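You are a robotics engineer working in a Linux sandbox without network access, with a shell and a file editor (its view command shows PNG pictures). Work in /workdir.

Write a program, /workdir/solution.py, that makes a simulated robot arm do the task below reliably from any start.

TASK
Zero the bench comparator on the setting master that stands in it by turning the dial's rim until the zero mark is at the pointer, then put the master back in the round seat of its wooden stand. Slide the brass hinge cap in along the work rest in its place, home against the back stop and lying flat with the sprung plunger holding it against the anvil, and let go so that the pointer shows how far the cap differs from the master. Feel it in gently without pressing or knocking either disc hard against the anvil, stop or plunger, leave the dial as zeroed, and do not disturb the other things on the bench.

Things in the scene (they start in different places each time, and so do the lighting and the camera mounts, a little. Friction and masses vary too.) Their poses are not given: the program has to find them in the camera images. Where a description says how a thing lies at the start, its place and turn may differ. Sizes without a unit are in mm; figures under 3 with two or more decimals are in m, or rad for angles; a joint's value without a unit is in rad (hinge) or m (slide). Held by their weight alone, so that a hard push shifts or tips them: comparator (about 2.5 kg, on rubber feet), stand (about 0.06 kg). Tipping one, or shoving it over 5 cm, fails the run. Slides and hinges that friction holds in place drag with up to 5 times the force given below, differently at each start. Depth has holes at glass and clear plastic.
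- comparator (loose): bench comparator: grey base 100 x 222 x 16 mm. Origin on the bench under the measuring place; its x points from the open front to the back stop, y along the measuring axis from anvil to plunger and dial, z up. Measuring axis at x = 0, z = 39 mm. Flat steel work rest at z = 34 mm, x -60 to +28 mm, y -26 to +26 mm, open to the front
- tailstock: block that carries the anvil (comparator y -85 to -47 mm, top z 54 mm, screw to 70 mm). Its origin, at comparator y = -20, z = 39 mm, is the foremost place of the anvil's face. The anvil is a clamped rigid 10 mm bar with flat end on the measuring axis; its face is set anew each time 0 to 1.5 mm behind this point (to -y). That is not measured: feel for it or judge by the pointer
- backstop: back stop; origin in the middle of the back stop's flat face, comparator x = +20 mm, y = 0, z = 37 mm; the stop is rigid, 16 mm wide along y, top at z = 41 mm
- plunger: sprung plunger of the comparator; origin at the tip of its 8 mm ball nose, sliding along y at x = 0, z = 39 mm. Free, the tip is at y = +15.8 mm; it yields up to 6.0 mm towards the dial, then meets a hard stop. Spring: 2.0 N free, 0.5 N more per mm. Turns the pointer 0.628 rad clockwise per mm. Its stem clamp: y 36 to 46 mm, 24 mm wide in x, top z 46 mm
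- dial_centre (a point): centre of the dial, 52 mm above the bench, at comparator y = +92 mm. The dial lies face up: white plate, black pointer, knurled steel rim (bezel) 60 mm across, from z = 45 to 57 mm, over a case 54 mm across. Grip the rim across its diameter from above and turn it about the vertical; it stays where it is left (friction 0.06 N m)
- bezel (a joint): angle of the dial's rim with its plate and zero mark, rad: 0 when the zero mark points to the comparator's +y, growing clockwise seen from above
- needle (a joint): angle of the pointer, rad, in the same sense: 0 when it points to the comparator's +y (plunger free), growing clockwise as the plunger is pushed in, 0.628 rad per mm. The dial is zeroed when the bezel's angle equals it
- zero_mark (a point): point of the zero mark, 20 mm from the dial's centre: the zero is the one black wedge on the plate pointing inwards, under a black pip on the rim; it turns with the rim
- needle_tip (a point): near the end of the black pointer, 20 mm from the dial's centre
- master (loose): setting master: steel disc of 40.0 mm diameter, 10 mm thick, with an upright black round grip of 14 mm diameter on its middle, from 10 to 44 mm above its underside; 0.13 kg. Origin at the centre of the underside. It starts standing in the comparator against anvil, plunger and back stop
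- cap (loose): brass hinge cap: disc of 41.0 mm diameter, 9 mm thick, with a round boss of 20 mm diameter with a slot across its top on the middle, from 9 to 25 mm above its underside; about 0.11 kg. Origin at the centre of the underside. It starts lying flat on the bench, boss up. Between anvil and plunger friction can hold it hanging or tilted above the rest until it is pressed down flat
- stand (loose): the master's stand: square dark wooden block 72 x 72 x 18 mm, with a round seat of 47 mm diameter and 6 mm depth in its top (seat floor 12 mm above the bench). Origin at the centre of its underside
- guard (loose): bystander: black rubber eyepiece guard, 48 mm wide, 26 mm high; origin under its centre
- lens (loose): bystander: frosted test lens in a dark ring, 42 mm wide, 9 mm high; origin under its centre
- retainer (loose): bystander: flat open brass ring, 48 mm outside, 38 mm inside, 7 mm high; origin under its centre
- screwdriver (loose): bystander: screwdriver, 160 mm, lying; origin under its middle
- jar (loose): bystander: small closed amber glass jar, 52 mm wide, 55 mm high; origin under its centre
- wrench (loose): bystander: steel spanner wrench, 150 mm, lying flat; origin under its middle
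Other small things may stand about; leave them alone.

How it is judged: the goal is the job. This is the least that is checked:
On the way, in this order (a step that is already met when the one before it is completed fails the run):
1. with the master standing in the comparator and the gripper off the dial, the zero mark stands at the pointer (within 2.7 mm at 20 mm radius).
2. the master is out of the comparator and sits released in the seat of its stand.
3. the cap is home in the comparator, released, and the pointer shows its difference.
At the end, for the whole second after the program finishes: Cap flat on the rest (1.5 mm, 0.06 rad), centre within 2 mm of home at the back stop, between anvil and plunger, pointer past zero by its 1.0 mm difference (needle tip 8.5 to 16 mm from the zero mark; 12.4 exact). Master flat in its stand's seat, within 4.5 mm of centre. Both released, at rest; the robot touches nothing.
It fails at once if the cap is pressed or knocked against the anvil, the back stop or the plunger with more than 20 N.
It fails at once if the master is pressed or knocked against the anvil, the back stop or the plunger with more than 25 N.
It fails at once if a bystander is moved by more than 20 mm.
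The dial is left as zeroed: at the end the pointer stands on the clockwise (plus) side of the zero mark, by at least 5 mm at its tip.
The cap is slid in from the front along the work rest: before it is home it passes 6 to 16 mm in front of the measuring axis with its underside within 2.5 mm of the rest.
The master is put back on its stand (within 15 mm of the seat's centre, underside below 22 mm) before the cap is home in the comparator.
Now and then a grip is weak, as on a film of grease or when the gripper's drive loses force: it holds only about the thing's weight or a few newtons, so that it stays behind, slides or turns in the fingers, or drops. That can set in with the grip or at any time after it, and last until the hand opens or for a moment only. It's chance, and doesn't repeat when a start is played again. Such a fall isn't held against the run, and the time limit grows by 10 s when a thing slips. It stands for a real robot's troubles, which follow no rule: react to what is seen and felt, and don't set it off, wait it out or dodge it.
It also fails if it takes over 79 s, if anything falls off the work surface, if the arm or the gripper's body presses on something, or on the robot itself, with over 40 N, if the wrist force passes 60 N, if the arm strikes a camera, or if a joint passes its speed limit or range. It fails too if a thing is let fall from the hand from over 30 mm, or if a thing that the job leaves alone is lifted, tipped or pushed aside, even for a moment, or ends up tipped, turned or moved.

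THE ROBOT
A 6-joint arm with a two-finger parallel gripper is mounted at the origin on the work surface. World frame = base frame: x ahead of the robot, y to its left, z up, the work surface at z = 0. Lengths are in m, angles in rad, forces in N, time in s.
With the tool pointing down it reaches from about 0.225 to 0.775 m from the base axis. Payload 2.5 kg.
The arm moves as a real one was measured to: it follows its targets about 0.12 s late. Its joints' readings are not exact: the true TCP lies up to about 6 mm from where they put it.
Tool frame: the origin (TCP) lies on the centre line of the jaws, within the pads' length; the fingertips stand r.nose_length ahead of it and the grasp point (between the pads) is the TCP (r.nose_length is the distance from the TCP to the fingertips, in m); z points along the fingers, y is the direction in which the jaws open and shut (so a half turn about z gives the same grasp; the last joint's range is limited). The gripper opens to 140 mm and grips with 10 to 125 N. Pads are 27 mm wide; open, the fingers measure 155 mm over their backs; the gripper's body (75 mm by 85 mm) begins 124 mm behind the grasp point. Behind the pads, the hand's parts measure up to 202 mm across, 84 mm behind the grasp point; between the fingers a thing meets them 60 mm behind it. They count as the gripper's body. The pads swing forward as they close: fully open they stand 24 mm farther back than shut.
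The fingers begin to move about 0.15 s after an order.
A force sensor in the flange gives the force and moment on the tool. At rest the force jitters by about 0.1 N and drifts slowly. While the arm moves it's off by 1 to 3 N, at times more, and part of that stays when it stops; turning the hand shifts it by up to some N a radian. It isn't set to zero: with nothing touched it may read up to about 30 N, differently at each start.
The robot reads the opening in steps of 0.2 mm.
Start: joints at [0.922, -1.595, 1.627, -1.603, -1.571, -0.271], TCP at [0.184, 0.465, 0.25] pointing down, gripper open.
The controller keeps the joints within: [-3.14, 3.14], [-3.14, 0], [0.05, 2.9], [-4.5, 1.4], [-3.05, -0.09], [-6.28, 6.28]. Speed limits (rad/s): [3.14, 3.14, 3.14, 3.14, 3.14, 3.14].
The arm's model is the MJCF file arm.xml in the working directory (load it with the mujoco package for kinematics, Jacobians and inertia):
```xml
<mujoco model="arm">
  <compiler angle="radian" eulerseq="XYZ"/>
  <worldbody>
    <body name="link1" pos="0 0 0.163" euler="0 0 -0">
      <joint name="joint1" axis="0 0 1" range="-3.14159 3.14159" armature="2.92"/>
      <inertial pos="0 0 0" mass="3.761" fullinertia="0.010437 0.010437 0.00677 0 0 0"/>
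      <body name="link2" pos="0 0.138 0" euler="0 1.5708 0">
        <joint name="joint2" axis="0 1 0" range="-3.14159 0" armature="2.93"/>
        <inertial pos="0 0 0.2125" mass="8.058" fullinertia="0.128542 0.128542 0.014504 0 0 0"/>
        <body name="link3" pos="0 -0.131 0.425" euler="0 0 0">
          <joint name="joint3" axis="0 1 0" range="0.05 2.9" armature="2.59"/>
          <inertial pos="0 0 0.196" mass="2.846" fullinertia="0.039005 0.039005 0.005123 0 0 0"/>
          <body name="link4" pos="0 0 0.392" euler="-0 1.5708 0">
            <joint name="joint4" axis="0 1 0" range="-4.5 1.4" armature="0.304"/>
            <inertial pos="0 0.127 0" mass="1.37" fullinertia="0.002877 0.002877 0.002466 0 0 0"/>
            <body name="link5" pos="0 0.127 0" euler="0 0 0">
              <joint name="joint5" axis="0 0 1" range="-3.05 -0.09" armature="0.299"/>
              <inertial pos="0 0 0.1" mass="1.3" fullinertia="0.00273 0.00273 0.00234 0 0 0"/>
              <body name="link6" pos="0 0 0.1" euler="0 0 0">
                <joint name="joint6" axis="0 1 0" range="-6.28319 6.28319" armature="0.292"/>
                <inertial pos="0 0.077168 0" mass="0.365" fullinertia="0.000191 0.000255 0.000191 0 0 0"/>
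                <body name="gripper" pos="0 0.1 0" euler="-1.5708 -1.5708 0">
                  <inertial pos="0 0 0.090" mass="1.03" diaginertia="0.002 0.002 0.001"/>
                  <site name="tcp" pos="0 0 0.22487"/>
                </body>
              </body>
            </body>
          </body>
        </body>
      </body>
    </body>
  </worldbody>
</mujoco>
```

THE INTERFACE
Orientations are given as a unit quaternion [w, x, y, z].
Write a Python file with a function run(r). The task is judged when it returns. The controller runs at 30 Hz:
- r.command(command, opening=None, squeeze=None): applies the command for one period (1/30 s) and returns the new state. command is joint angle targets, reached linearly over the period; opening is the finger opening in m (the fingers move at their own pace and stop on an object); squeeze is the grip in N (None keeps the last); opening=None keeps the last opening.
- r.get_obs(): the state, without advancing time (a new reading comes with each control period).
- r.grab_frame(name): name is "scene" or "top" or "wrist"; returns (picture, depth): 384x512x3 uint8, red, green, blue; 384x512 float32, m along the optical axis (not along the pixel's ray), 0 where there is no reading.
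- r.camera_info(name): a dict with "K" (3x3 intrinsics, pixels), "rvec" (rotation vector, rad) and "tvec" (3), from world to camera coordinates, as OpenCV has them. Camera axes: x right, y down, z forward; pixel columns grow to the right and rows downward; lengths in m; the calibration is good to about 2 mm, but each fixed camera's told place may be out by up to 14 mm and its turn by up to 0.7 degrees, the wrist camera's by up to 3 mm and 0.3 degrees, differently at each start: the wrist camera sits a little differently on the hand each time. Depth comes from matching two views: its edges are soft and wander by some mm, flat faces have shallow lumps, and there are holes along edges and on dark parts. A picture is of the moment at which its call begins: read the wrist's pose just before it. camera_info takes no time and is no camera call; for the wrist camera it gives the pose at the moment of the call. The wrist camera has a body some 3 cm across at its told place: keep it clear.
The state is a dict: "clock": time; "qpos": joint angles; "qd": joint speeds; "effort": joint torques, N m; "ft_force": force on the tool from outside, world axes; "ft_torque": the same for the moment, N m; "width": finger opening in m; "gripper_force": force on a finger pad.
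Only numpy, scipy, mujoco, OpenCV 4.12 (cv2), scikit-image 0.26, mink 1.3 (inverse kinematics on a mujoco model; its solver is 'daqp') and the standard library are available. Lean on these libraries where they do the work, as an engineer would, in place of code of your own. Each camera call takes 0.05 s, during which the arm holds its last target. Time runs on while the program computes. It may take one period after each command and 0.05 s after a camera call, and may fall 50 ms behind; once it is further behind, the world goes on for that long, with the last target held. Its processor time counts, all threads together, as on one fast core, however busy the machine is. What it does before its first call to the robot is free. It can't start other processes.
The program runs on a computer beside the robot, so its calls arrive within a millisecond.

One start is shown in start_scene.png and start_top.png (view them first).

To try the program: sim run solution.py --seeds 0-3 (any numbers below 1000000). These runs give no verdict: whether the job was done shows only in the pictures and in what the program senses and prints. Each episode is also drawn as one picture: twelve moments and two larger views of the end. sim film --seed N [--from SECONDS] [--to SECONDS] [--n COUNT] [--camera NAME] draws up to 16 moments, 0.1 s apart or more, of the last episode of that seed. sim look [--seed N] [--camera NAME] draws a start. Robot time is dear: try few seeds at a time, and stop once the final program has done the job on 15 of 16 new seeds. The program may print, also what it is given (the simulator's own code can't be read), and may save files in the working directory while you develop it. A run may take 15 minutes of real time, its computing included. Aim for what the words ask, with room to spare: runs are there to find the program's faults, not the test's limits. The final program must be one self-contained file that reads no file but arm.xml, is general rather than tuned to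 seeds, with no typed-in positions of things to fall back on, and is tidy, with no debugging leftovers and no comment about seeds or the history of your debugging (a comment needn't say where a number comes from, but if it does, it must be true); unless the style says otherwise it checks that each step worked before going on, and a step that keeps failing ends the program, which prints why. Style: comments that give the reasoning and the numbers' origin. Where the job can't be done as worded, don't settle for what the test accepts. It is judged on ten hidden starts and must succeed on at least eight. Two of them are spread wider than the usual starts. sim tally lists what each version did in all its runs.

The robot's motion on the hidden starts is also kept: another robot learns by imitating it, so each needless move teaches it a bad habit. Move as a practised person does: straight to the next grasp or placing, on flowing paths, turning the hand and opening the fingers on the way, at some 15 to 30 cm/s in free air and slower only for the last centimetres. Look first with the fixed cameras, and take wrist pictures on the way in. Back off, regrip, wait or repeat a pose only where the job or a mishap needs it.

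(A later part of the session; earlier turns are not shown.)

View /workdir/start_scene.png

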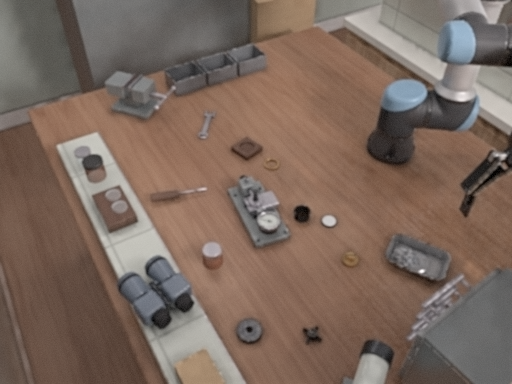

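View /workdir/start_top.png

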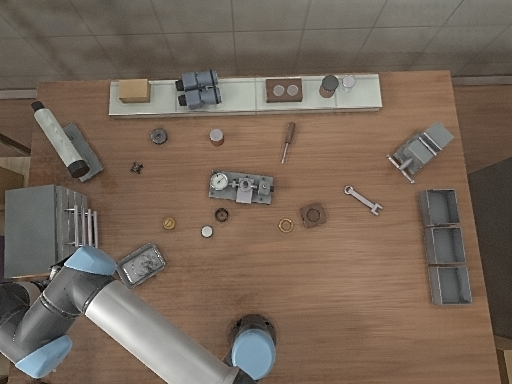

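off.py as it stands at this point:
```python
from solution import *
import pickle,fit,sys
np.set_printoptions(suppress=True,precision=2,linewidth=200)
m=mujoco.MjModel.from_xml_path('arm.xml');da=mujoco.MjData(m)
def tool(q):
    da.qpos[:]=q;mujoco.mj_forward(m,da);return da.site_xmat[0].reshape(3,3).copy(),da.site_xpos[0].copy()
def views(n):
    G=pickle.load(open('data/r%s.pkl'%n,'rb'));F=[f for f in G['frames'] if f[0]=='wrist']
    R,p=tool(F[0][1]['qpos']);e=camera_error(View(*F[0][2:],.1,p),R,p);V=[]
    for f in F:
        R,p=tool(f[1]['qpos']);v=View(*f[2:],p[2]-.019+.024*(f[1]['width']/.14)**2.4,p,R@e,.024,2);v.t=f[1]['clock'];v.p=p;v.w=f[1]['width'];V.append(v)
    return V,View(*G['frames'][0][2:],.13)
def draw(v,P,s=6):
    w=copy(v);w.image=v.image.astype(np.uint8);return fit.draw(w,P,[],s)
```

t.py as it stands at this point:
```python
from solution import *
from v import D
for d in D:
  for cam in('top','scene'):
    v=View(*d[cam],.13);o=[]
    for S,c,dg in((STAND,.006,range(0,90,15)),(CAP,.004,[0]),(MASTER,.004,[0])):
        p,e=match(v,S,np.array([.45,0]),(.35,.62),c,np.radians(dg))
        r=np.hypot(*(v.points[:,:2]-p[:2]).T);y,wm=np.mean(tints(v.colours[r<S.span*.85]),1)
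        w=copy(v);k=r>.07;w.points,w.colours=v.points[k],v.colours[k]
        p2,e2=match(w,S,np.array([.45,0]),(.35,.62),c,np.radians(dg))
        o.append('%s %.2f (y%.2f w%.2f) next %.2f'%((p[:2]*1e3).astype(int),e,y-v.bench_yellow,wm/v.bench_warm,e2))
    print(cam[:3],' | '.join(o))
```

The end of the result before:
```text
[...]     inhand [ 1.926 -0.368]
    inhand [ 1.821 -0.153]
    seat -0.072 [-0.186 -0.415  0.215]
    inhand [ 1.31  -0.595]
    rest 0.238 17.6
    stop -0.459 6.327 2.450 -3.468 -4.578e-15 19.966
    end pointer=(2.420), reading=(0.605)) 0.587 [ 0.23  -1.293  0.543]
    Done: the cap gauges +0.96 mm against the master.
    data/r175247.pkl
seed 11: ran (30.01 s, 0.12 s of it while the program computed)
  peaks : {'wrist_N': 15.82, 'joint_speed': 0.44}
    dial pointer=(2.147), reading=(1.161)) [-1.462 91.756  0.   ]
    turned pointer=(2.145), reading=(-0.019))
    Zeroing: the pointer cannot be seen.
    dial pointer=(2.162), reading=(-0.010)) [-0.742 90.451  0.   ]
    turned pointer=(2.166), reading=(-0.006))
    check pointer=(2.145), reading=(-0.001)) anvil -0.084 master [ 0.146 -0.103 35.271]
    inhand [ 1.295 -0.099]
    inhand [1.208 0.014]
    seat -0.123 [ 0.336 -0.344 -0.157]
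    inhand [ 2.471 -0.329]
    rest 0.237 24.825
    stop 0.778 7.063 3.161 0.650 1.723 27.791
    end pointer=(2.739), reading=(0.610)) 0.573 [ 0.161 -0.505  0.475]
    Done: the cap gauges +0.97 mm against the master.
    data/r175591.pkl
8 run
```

```bash
cd /workdir; cat > t.py <<'E'
from off import *
ims=[]
for n in(174635,175296,175591):
    V,T=views(n);C=search(T,COMPARATOR);k=0
    for v in V[1:]:
        if np.hypot(*(v.p-C[:3])[:2])<.25:
            p=locate(v,COMPARATOR,C,.04 if k<2 else .006,np.radians([-4,0,4]) if k<2 else [0]);k+=1
            if p is None:continue
            C=p;print(n,v.t,p/MM)
            if np.hypot(*(v.p-C[:3])[:2])<.12 and k in(2,4,5,6,7,8,9,10,11):ims.append(draw(v,place(COMPARATOR.outline,C),2.6 if 0 else 3));cv2.putText(ims[-1],'%d %.1f'%(n,v.t),(5,20),0,.7,(255,0,0),2)
cv2.imwrite('a.png',fit.tile(ims[:4]+ims[4:6]+ims[-7:-4],3))
E
python t.py
```

View /workdir/a.png

```text
174635 2.35 [562.06 -89.9    0.02 -95.77]
174635 2.7667 [ 560.05  -90.07   -0.04 -126.84]
174635 3.7167 [ 559.61  -90.69   -0.09 -123.58]
174635 5.4333 [ 559.22  -91.91   -0.15 -121.38]
174635 6.5833 [ 559.45  -90.33   -0.03 -129.63]
174635 9.7 [ 558.37  -90.03   -0.07 -123.29]
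174635 19.4833 [ 558.96  -89.94   -0.12 -132.51]
174635 24.5333 [ 559.17  -90.39   -0.08 -132.89]
175296 1.775 [474.65  30.48  -4.42 146.95]
175296 2.1917 [471.38  29.37  -0.12 142.6 ]
175296 3.1417 [470.8   29.51  -0.09 146.16]
175296 4.3917 [470.28  29.73  -0.08 144.09]
175296 5.5417 [470.76  28.51  -0.09 138.59]
175296 8.3583 [472.42  24.7   -0.23 145.74]
175296 17.275 [470.8   30.91  -0.09 138.6 ]
175296 21.725 [470.58  29.6   -0.15 141.39]
175591 1.925 [ 496.22   27.9    -0.62 -231.69]
175591 2.3417 [ 496.73   27.79   -0.64 -230.55]
175591 3.2917 [ 494.65   28.77   -0.61 -237.42]
175591 5.1417 [ 495.34   28.78   -0.64 -237.4 ]
175591 6.2917 [ 495.18   26.65   -0.68 -226.43]
175591 7.775 [ 495.13   29.49   -0.65 -231.8 ]
175591 8.6917 [ 497.16   29.26   -0.68 -220.84]
175591 9.6083 [ 494.81   28.91   -0.61 -233.83]
175591 10.425 [ 495.2    28.88   -0.64 -229.72]
175591 11.875 [ 494.84   27.75   -0.64 -245.91]
175591 15.125 [ 495.88   28.76   -0.67 -218.27]
175591 20.0417 [ 494.29   24.35   -0.71 -234.43]
175591 23.6417 [ 495.82   26.73   -0.57 -229.31]
175591 28.6583 [ 495.29   29.19   -0.65 -235.45]
```

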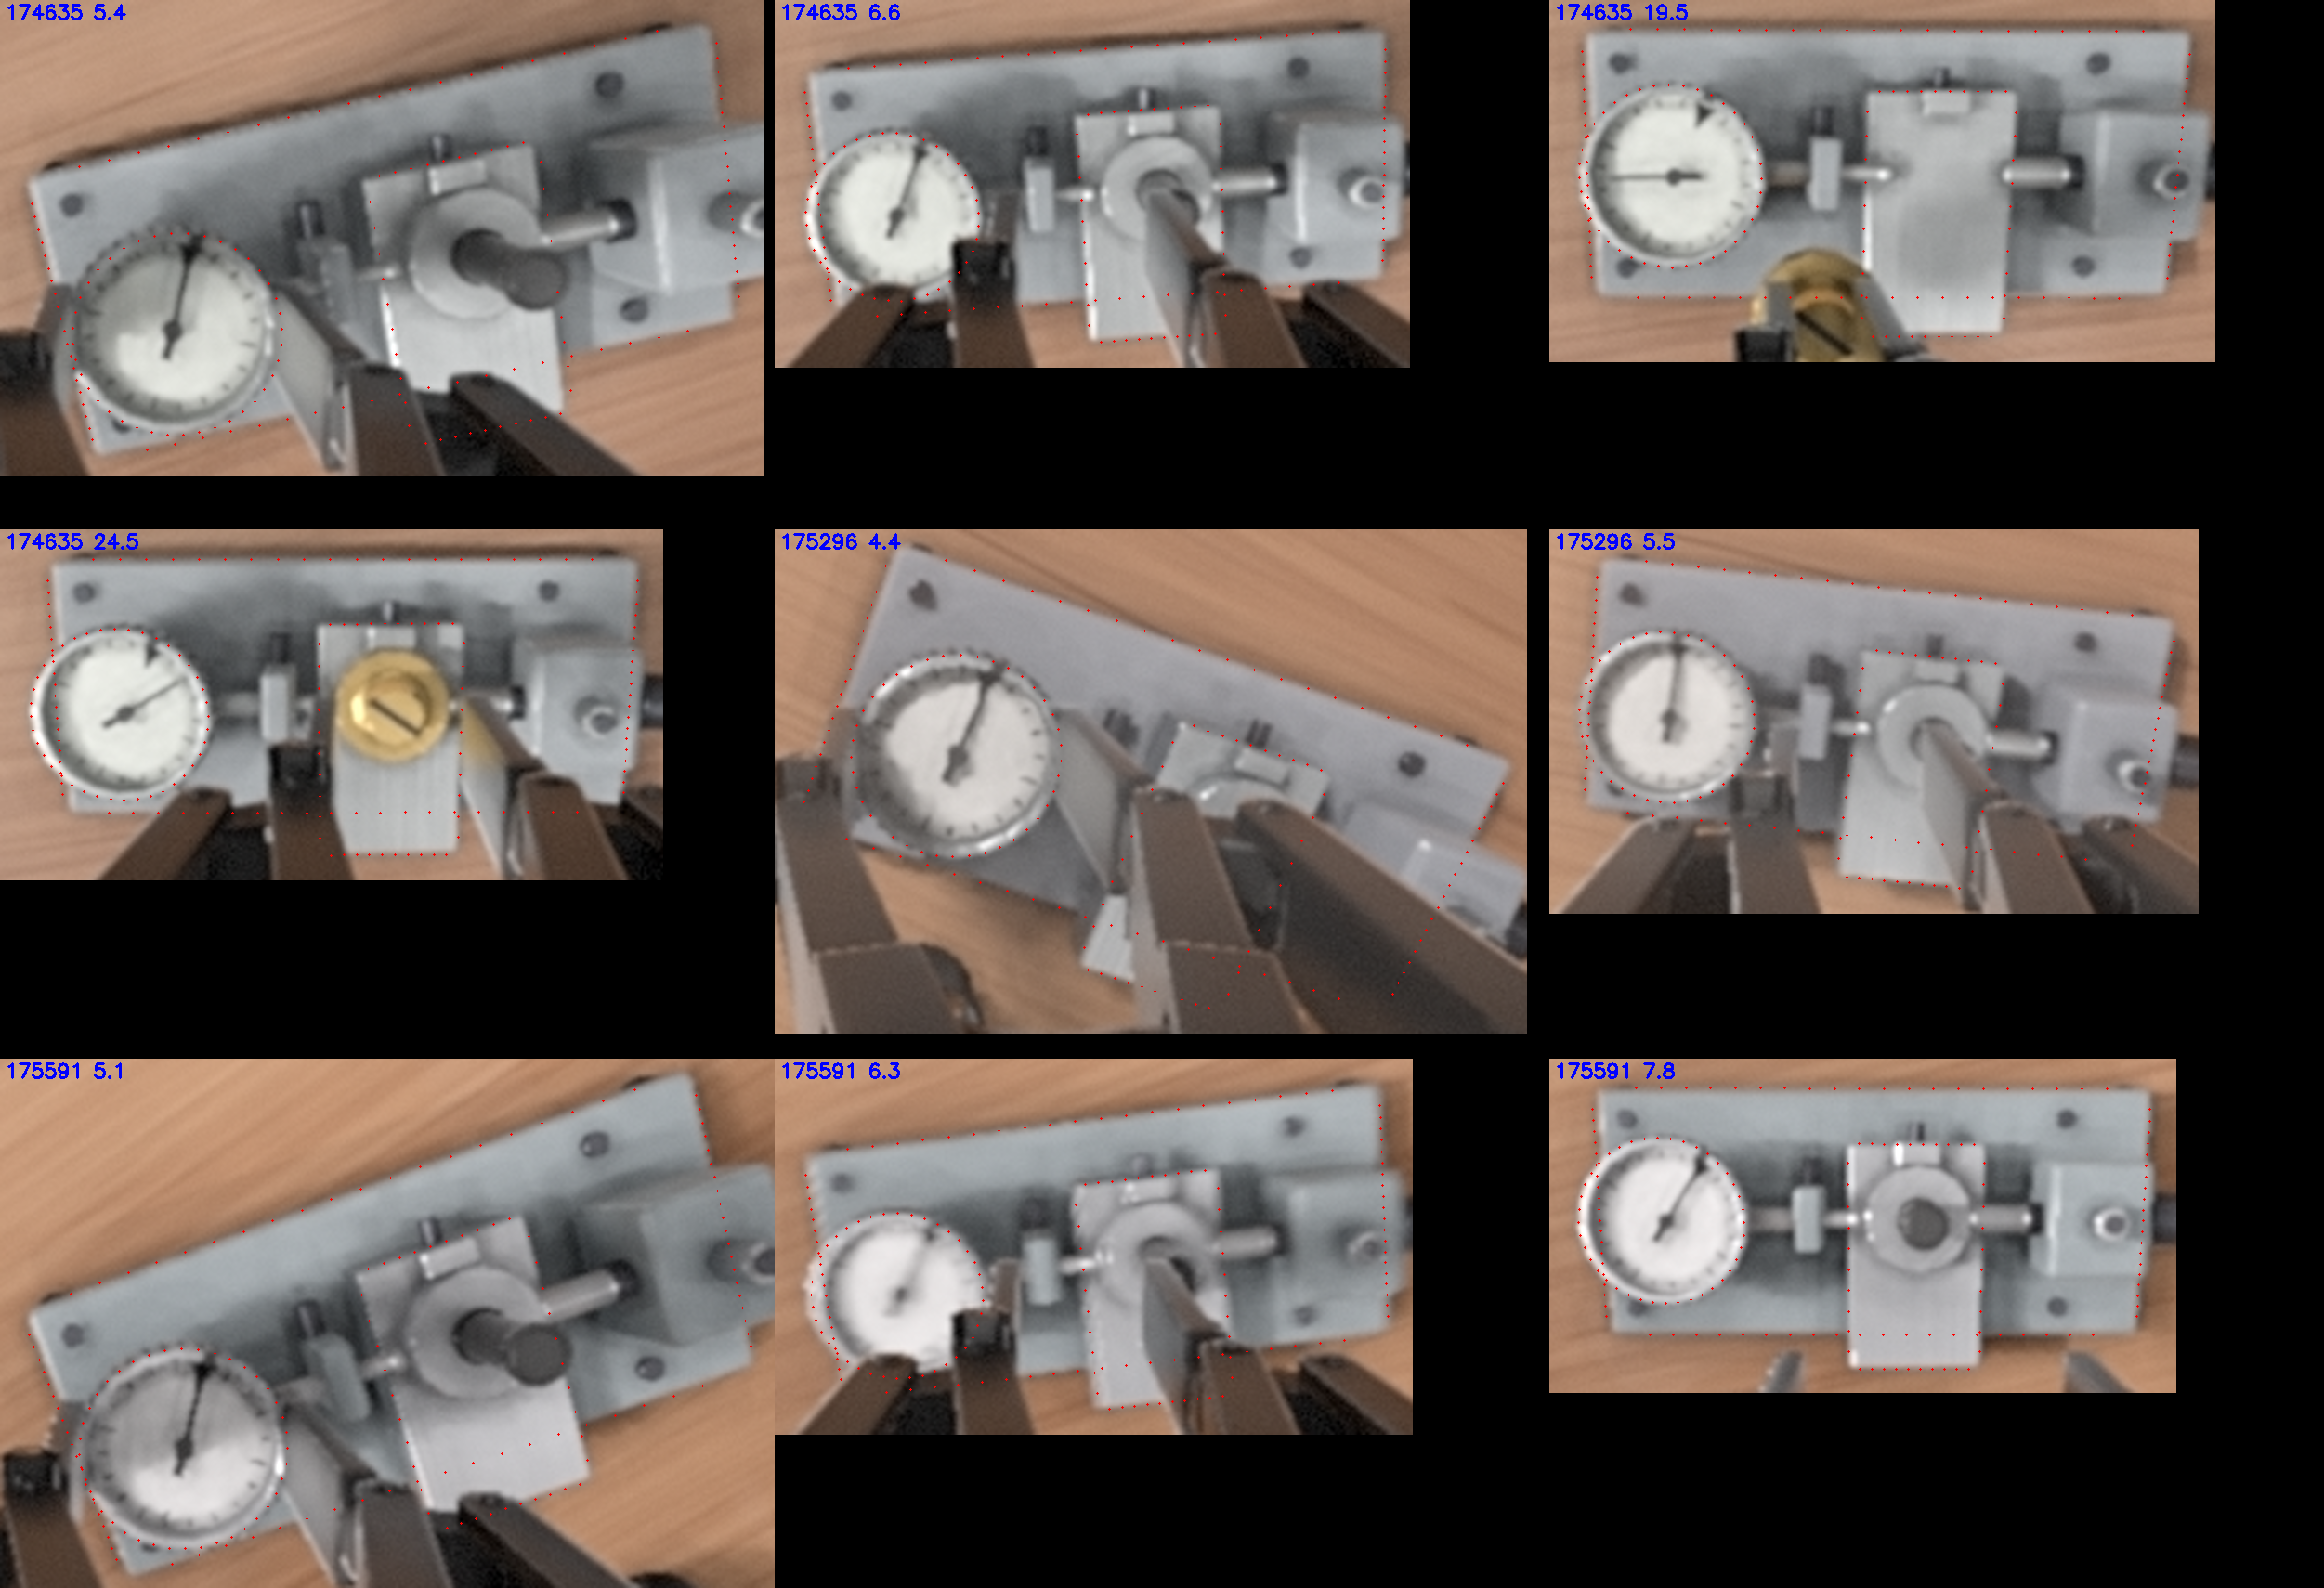

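```bash
cd /workdir; cat > t.py <<'E'
from off import *
import glob
def outl(d):
    return np.hstack([rectangle(d[0],d[1],d[2],d[3],16,20),rectangle(d[4],d[5],-d[6],d[6],34,10),circle(0,92,57,d[7],40)])
d0=np.array([-50,50,-94,128,-60,28,26,29.5]);R_=[];Ds=[];Hs=[]
for fn in sorted(glob.glob('data/r*.pkl')):
    n=fn[6:-4];V,T=views(n);G=pickle.load(open(fn,'rb'));F=[f for f in G['frames'] if f[0]=='wrist'];C=search(T,COMPARATOR);rows=[]
    C=locate(V[2],COMPARATOR,C,.04,np.radians([-4,0,4]))
    for v,f in zip(V[1:],F[1:]):
        if np.hypot(*(v.p-C[:3])[:2])>.2:continue
        p=locate(v,COMPARATOR,C,.006)
        if p is None:continue
        q,qd=f[1]['qpos'],f[1]['qd'];R0,p0=tool(q);R1,p1=tool(q+qd*1e-3)
        P=p[:3]+[0,0,.03];vel=(R1@R0.T@(P-p0)+p1-P)*1e3
        ray=P-v.eye;vel=vel[:2]-vel[2]*ray[:2]/ray[2]
        rows.append(np.r_[p[:2],vel])
        if np.hypot(*vel)<.04:
            near=cv2.erode(np.where(v.depth>0,v.depth,9),np.ones((5,5),np.uint8));hid=lambda P:v.sample(near,P[None])[0]<(P-v.eye)@v.R[2]-.015
            o=lambda x:place(outl(d0+x[3:]),p+np.insert(x[:3],2,0))
            x,s=fit_edges(v,v.image,o,np.zeros(11),(2,1.5,1.5),np.r_[.003,.003,.03,np.full(8,3.)],hid);Ds.append(d0+x[3:])
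            try:Hs.append(local(p+np.insert(x[:3],2,0),read_dial(v,p).centre)/MM)
            except Mishap:pass
    rows=np.array(rows);R_.append(rows-rows.mean(0))
R_=np.vstack(R_)
for i in(0,1):print('tau',np.polyfit(R_[:,2+i],R_[:,i],1)[0]*1e3,np.std(R_[:,i])/MM)
tau=np.polyfit(R_[:,2:].ravel(),R_[:,:2].ravel(),1)[0];print(tau*1e3,np.std(R_[:,:2]-tau*R_[:,2:],0)/MM)
print(len(Ds),np.median(Ds,0),np.std(Ds,0),np.median(Hs,0),np.std(Hs,0))
E
python t.py
```

```text
tau 4.088283007883799 0.5820741880106668
tau 0.7699061755213615 1.3029504949558335
1.3778414602407134 [0.54 1.3 ]
36 [-49.32  50.04 -94.   126.84 -59.23  27.73  26.12  29.52] [0.41 0.46 0.29 0.74 0.62 0.49 0.49 0.22] [-0.25 91.47  0.  ] [0.46 0.4  0.  ]
```

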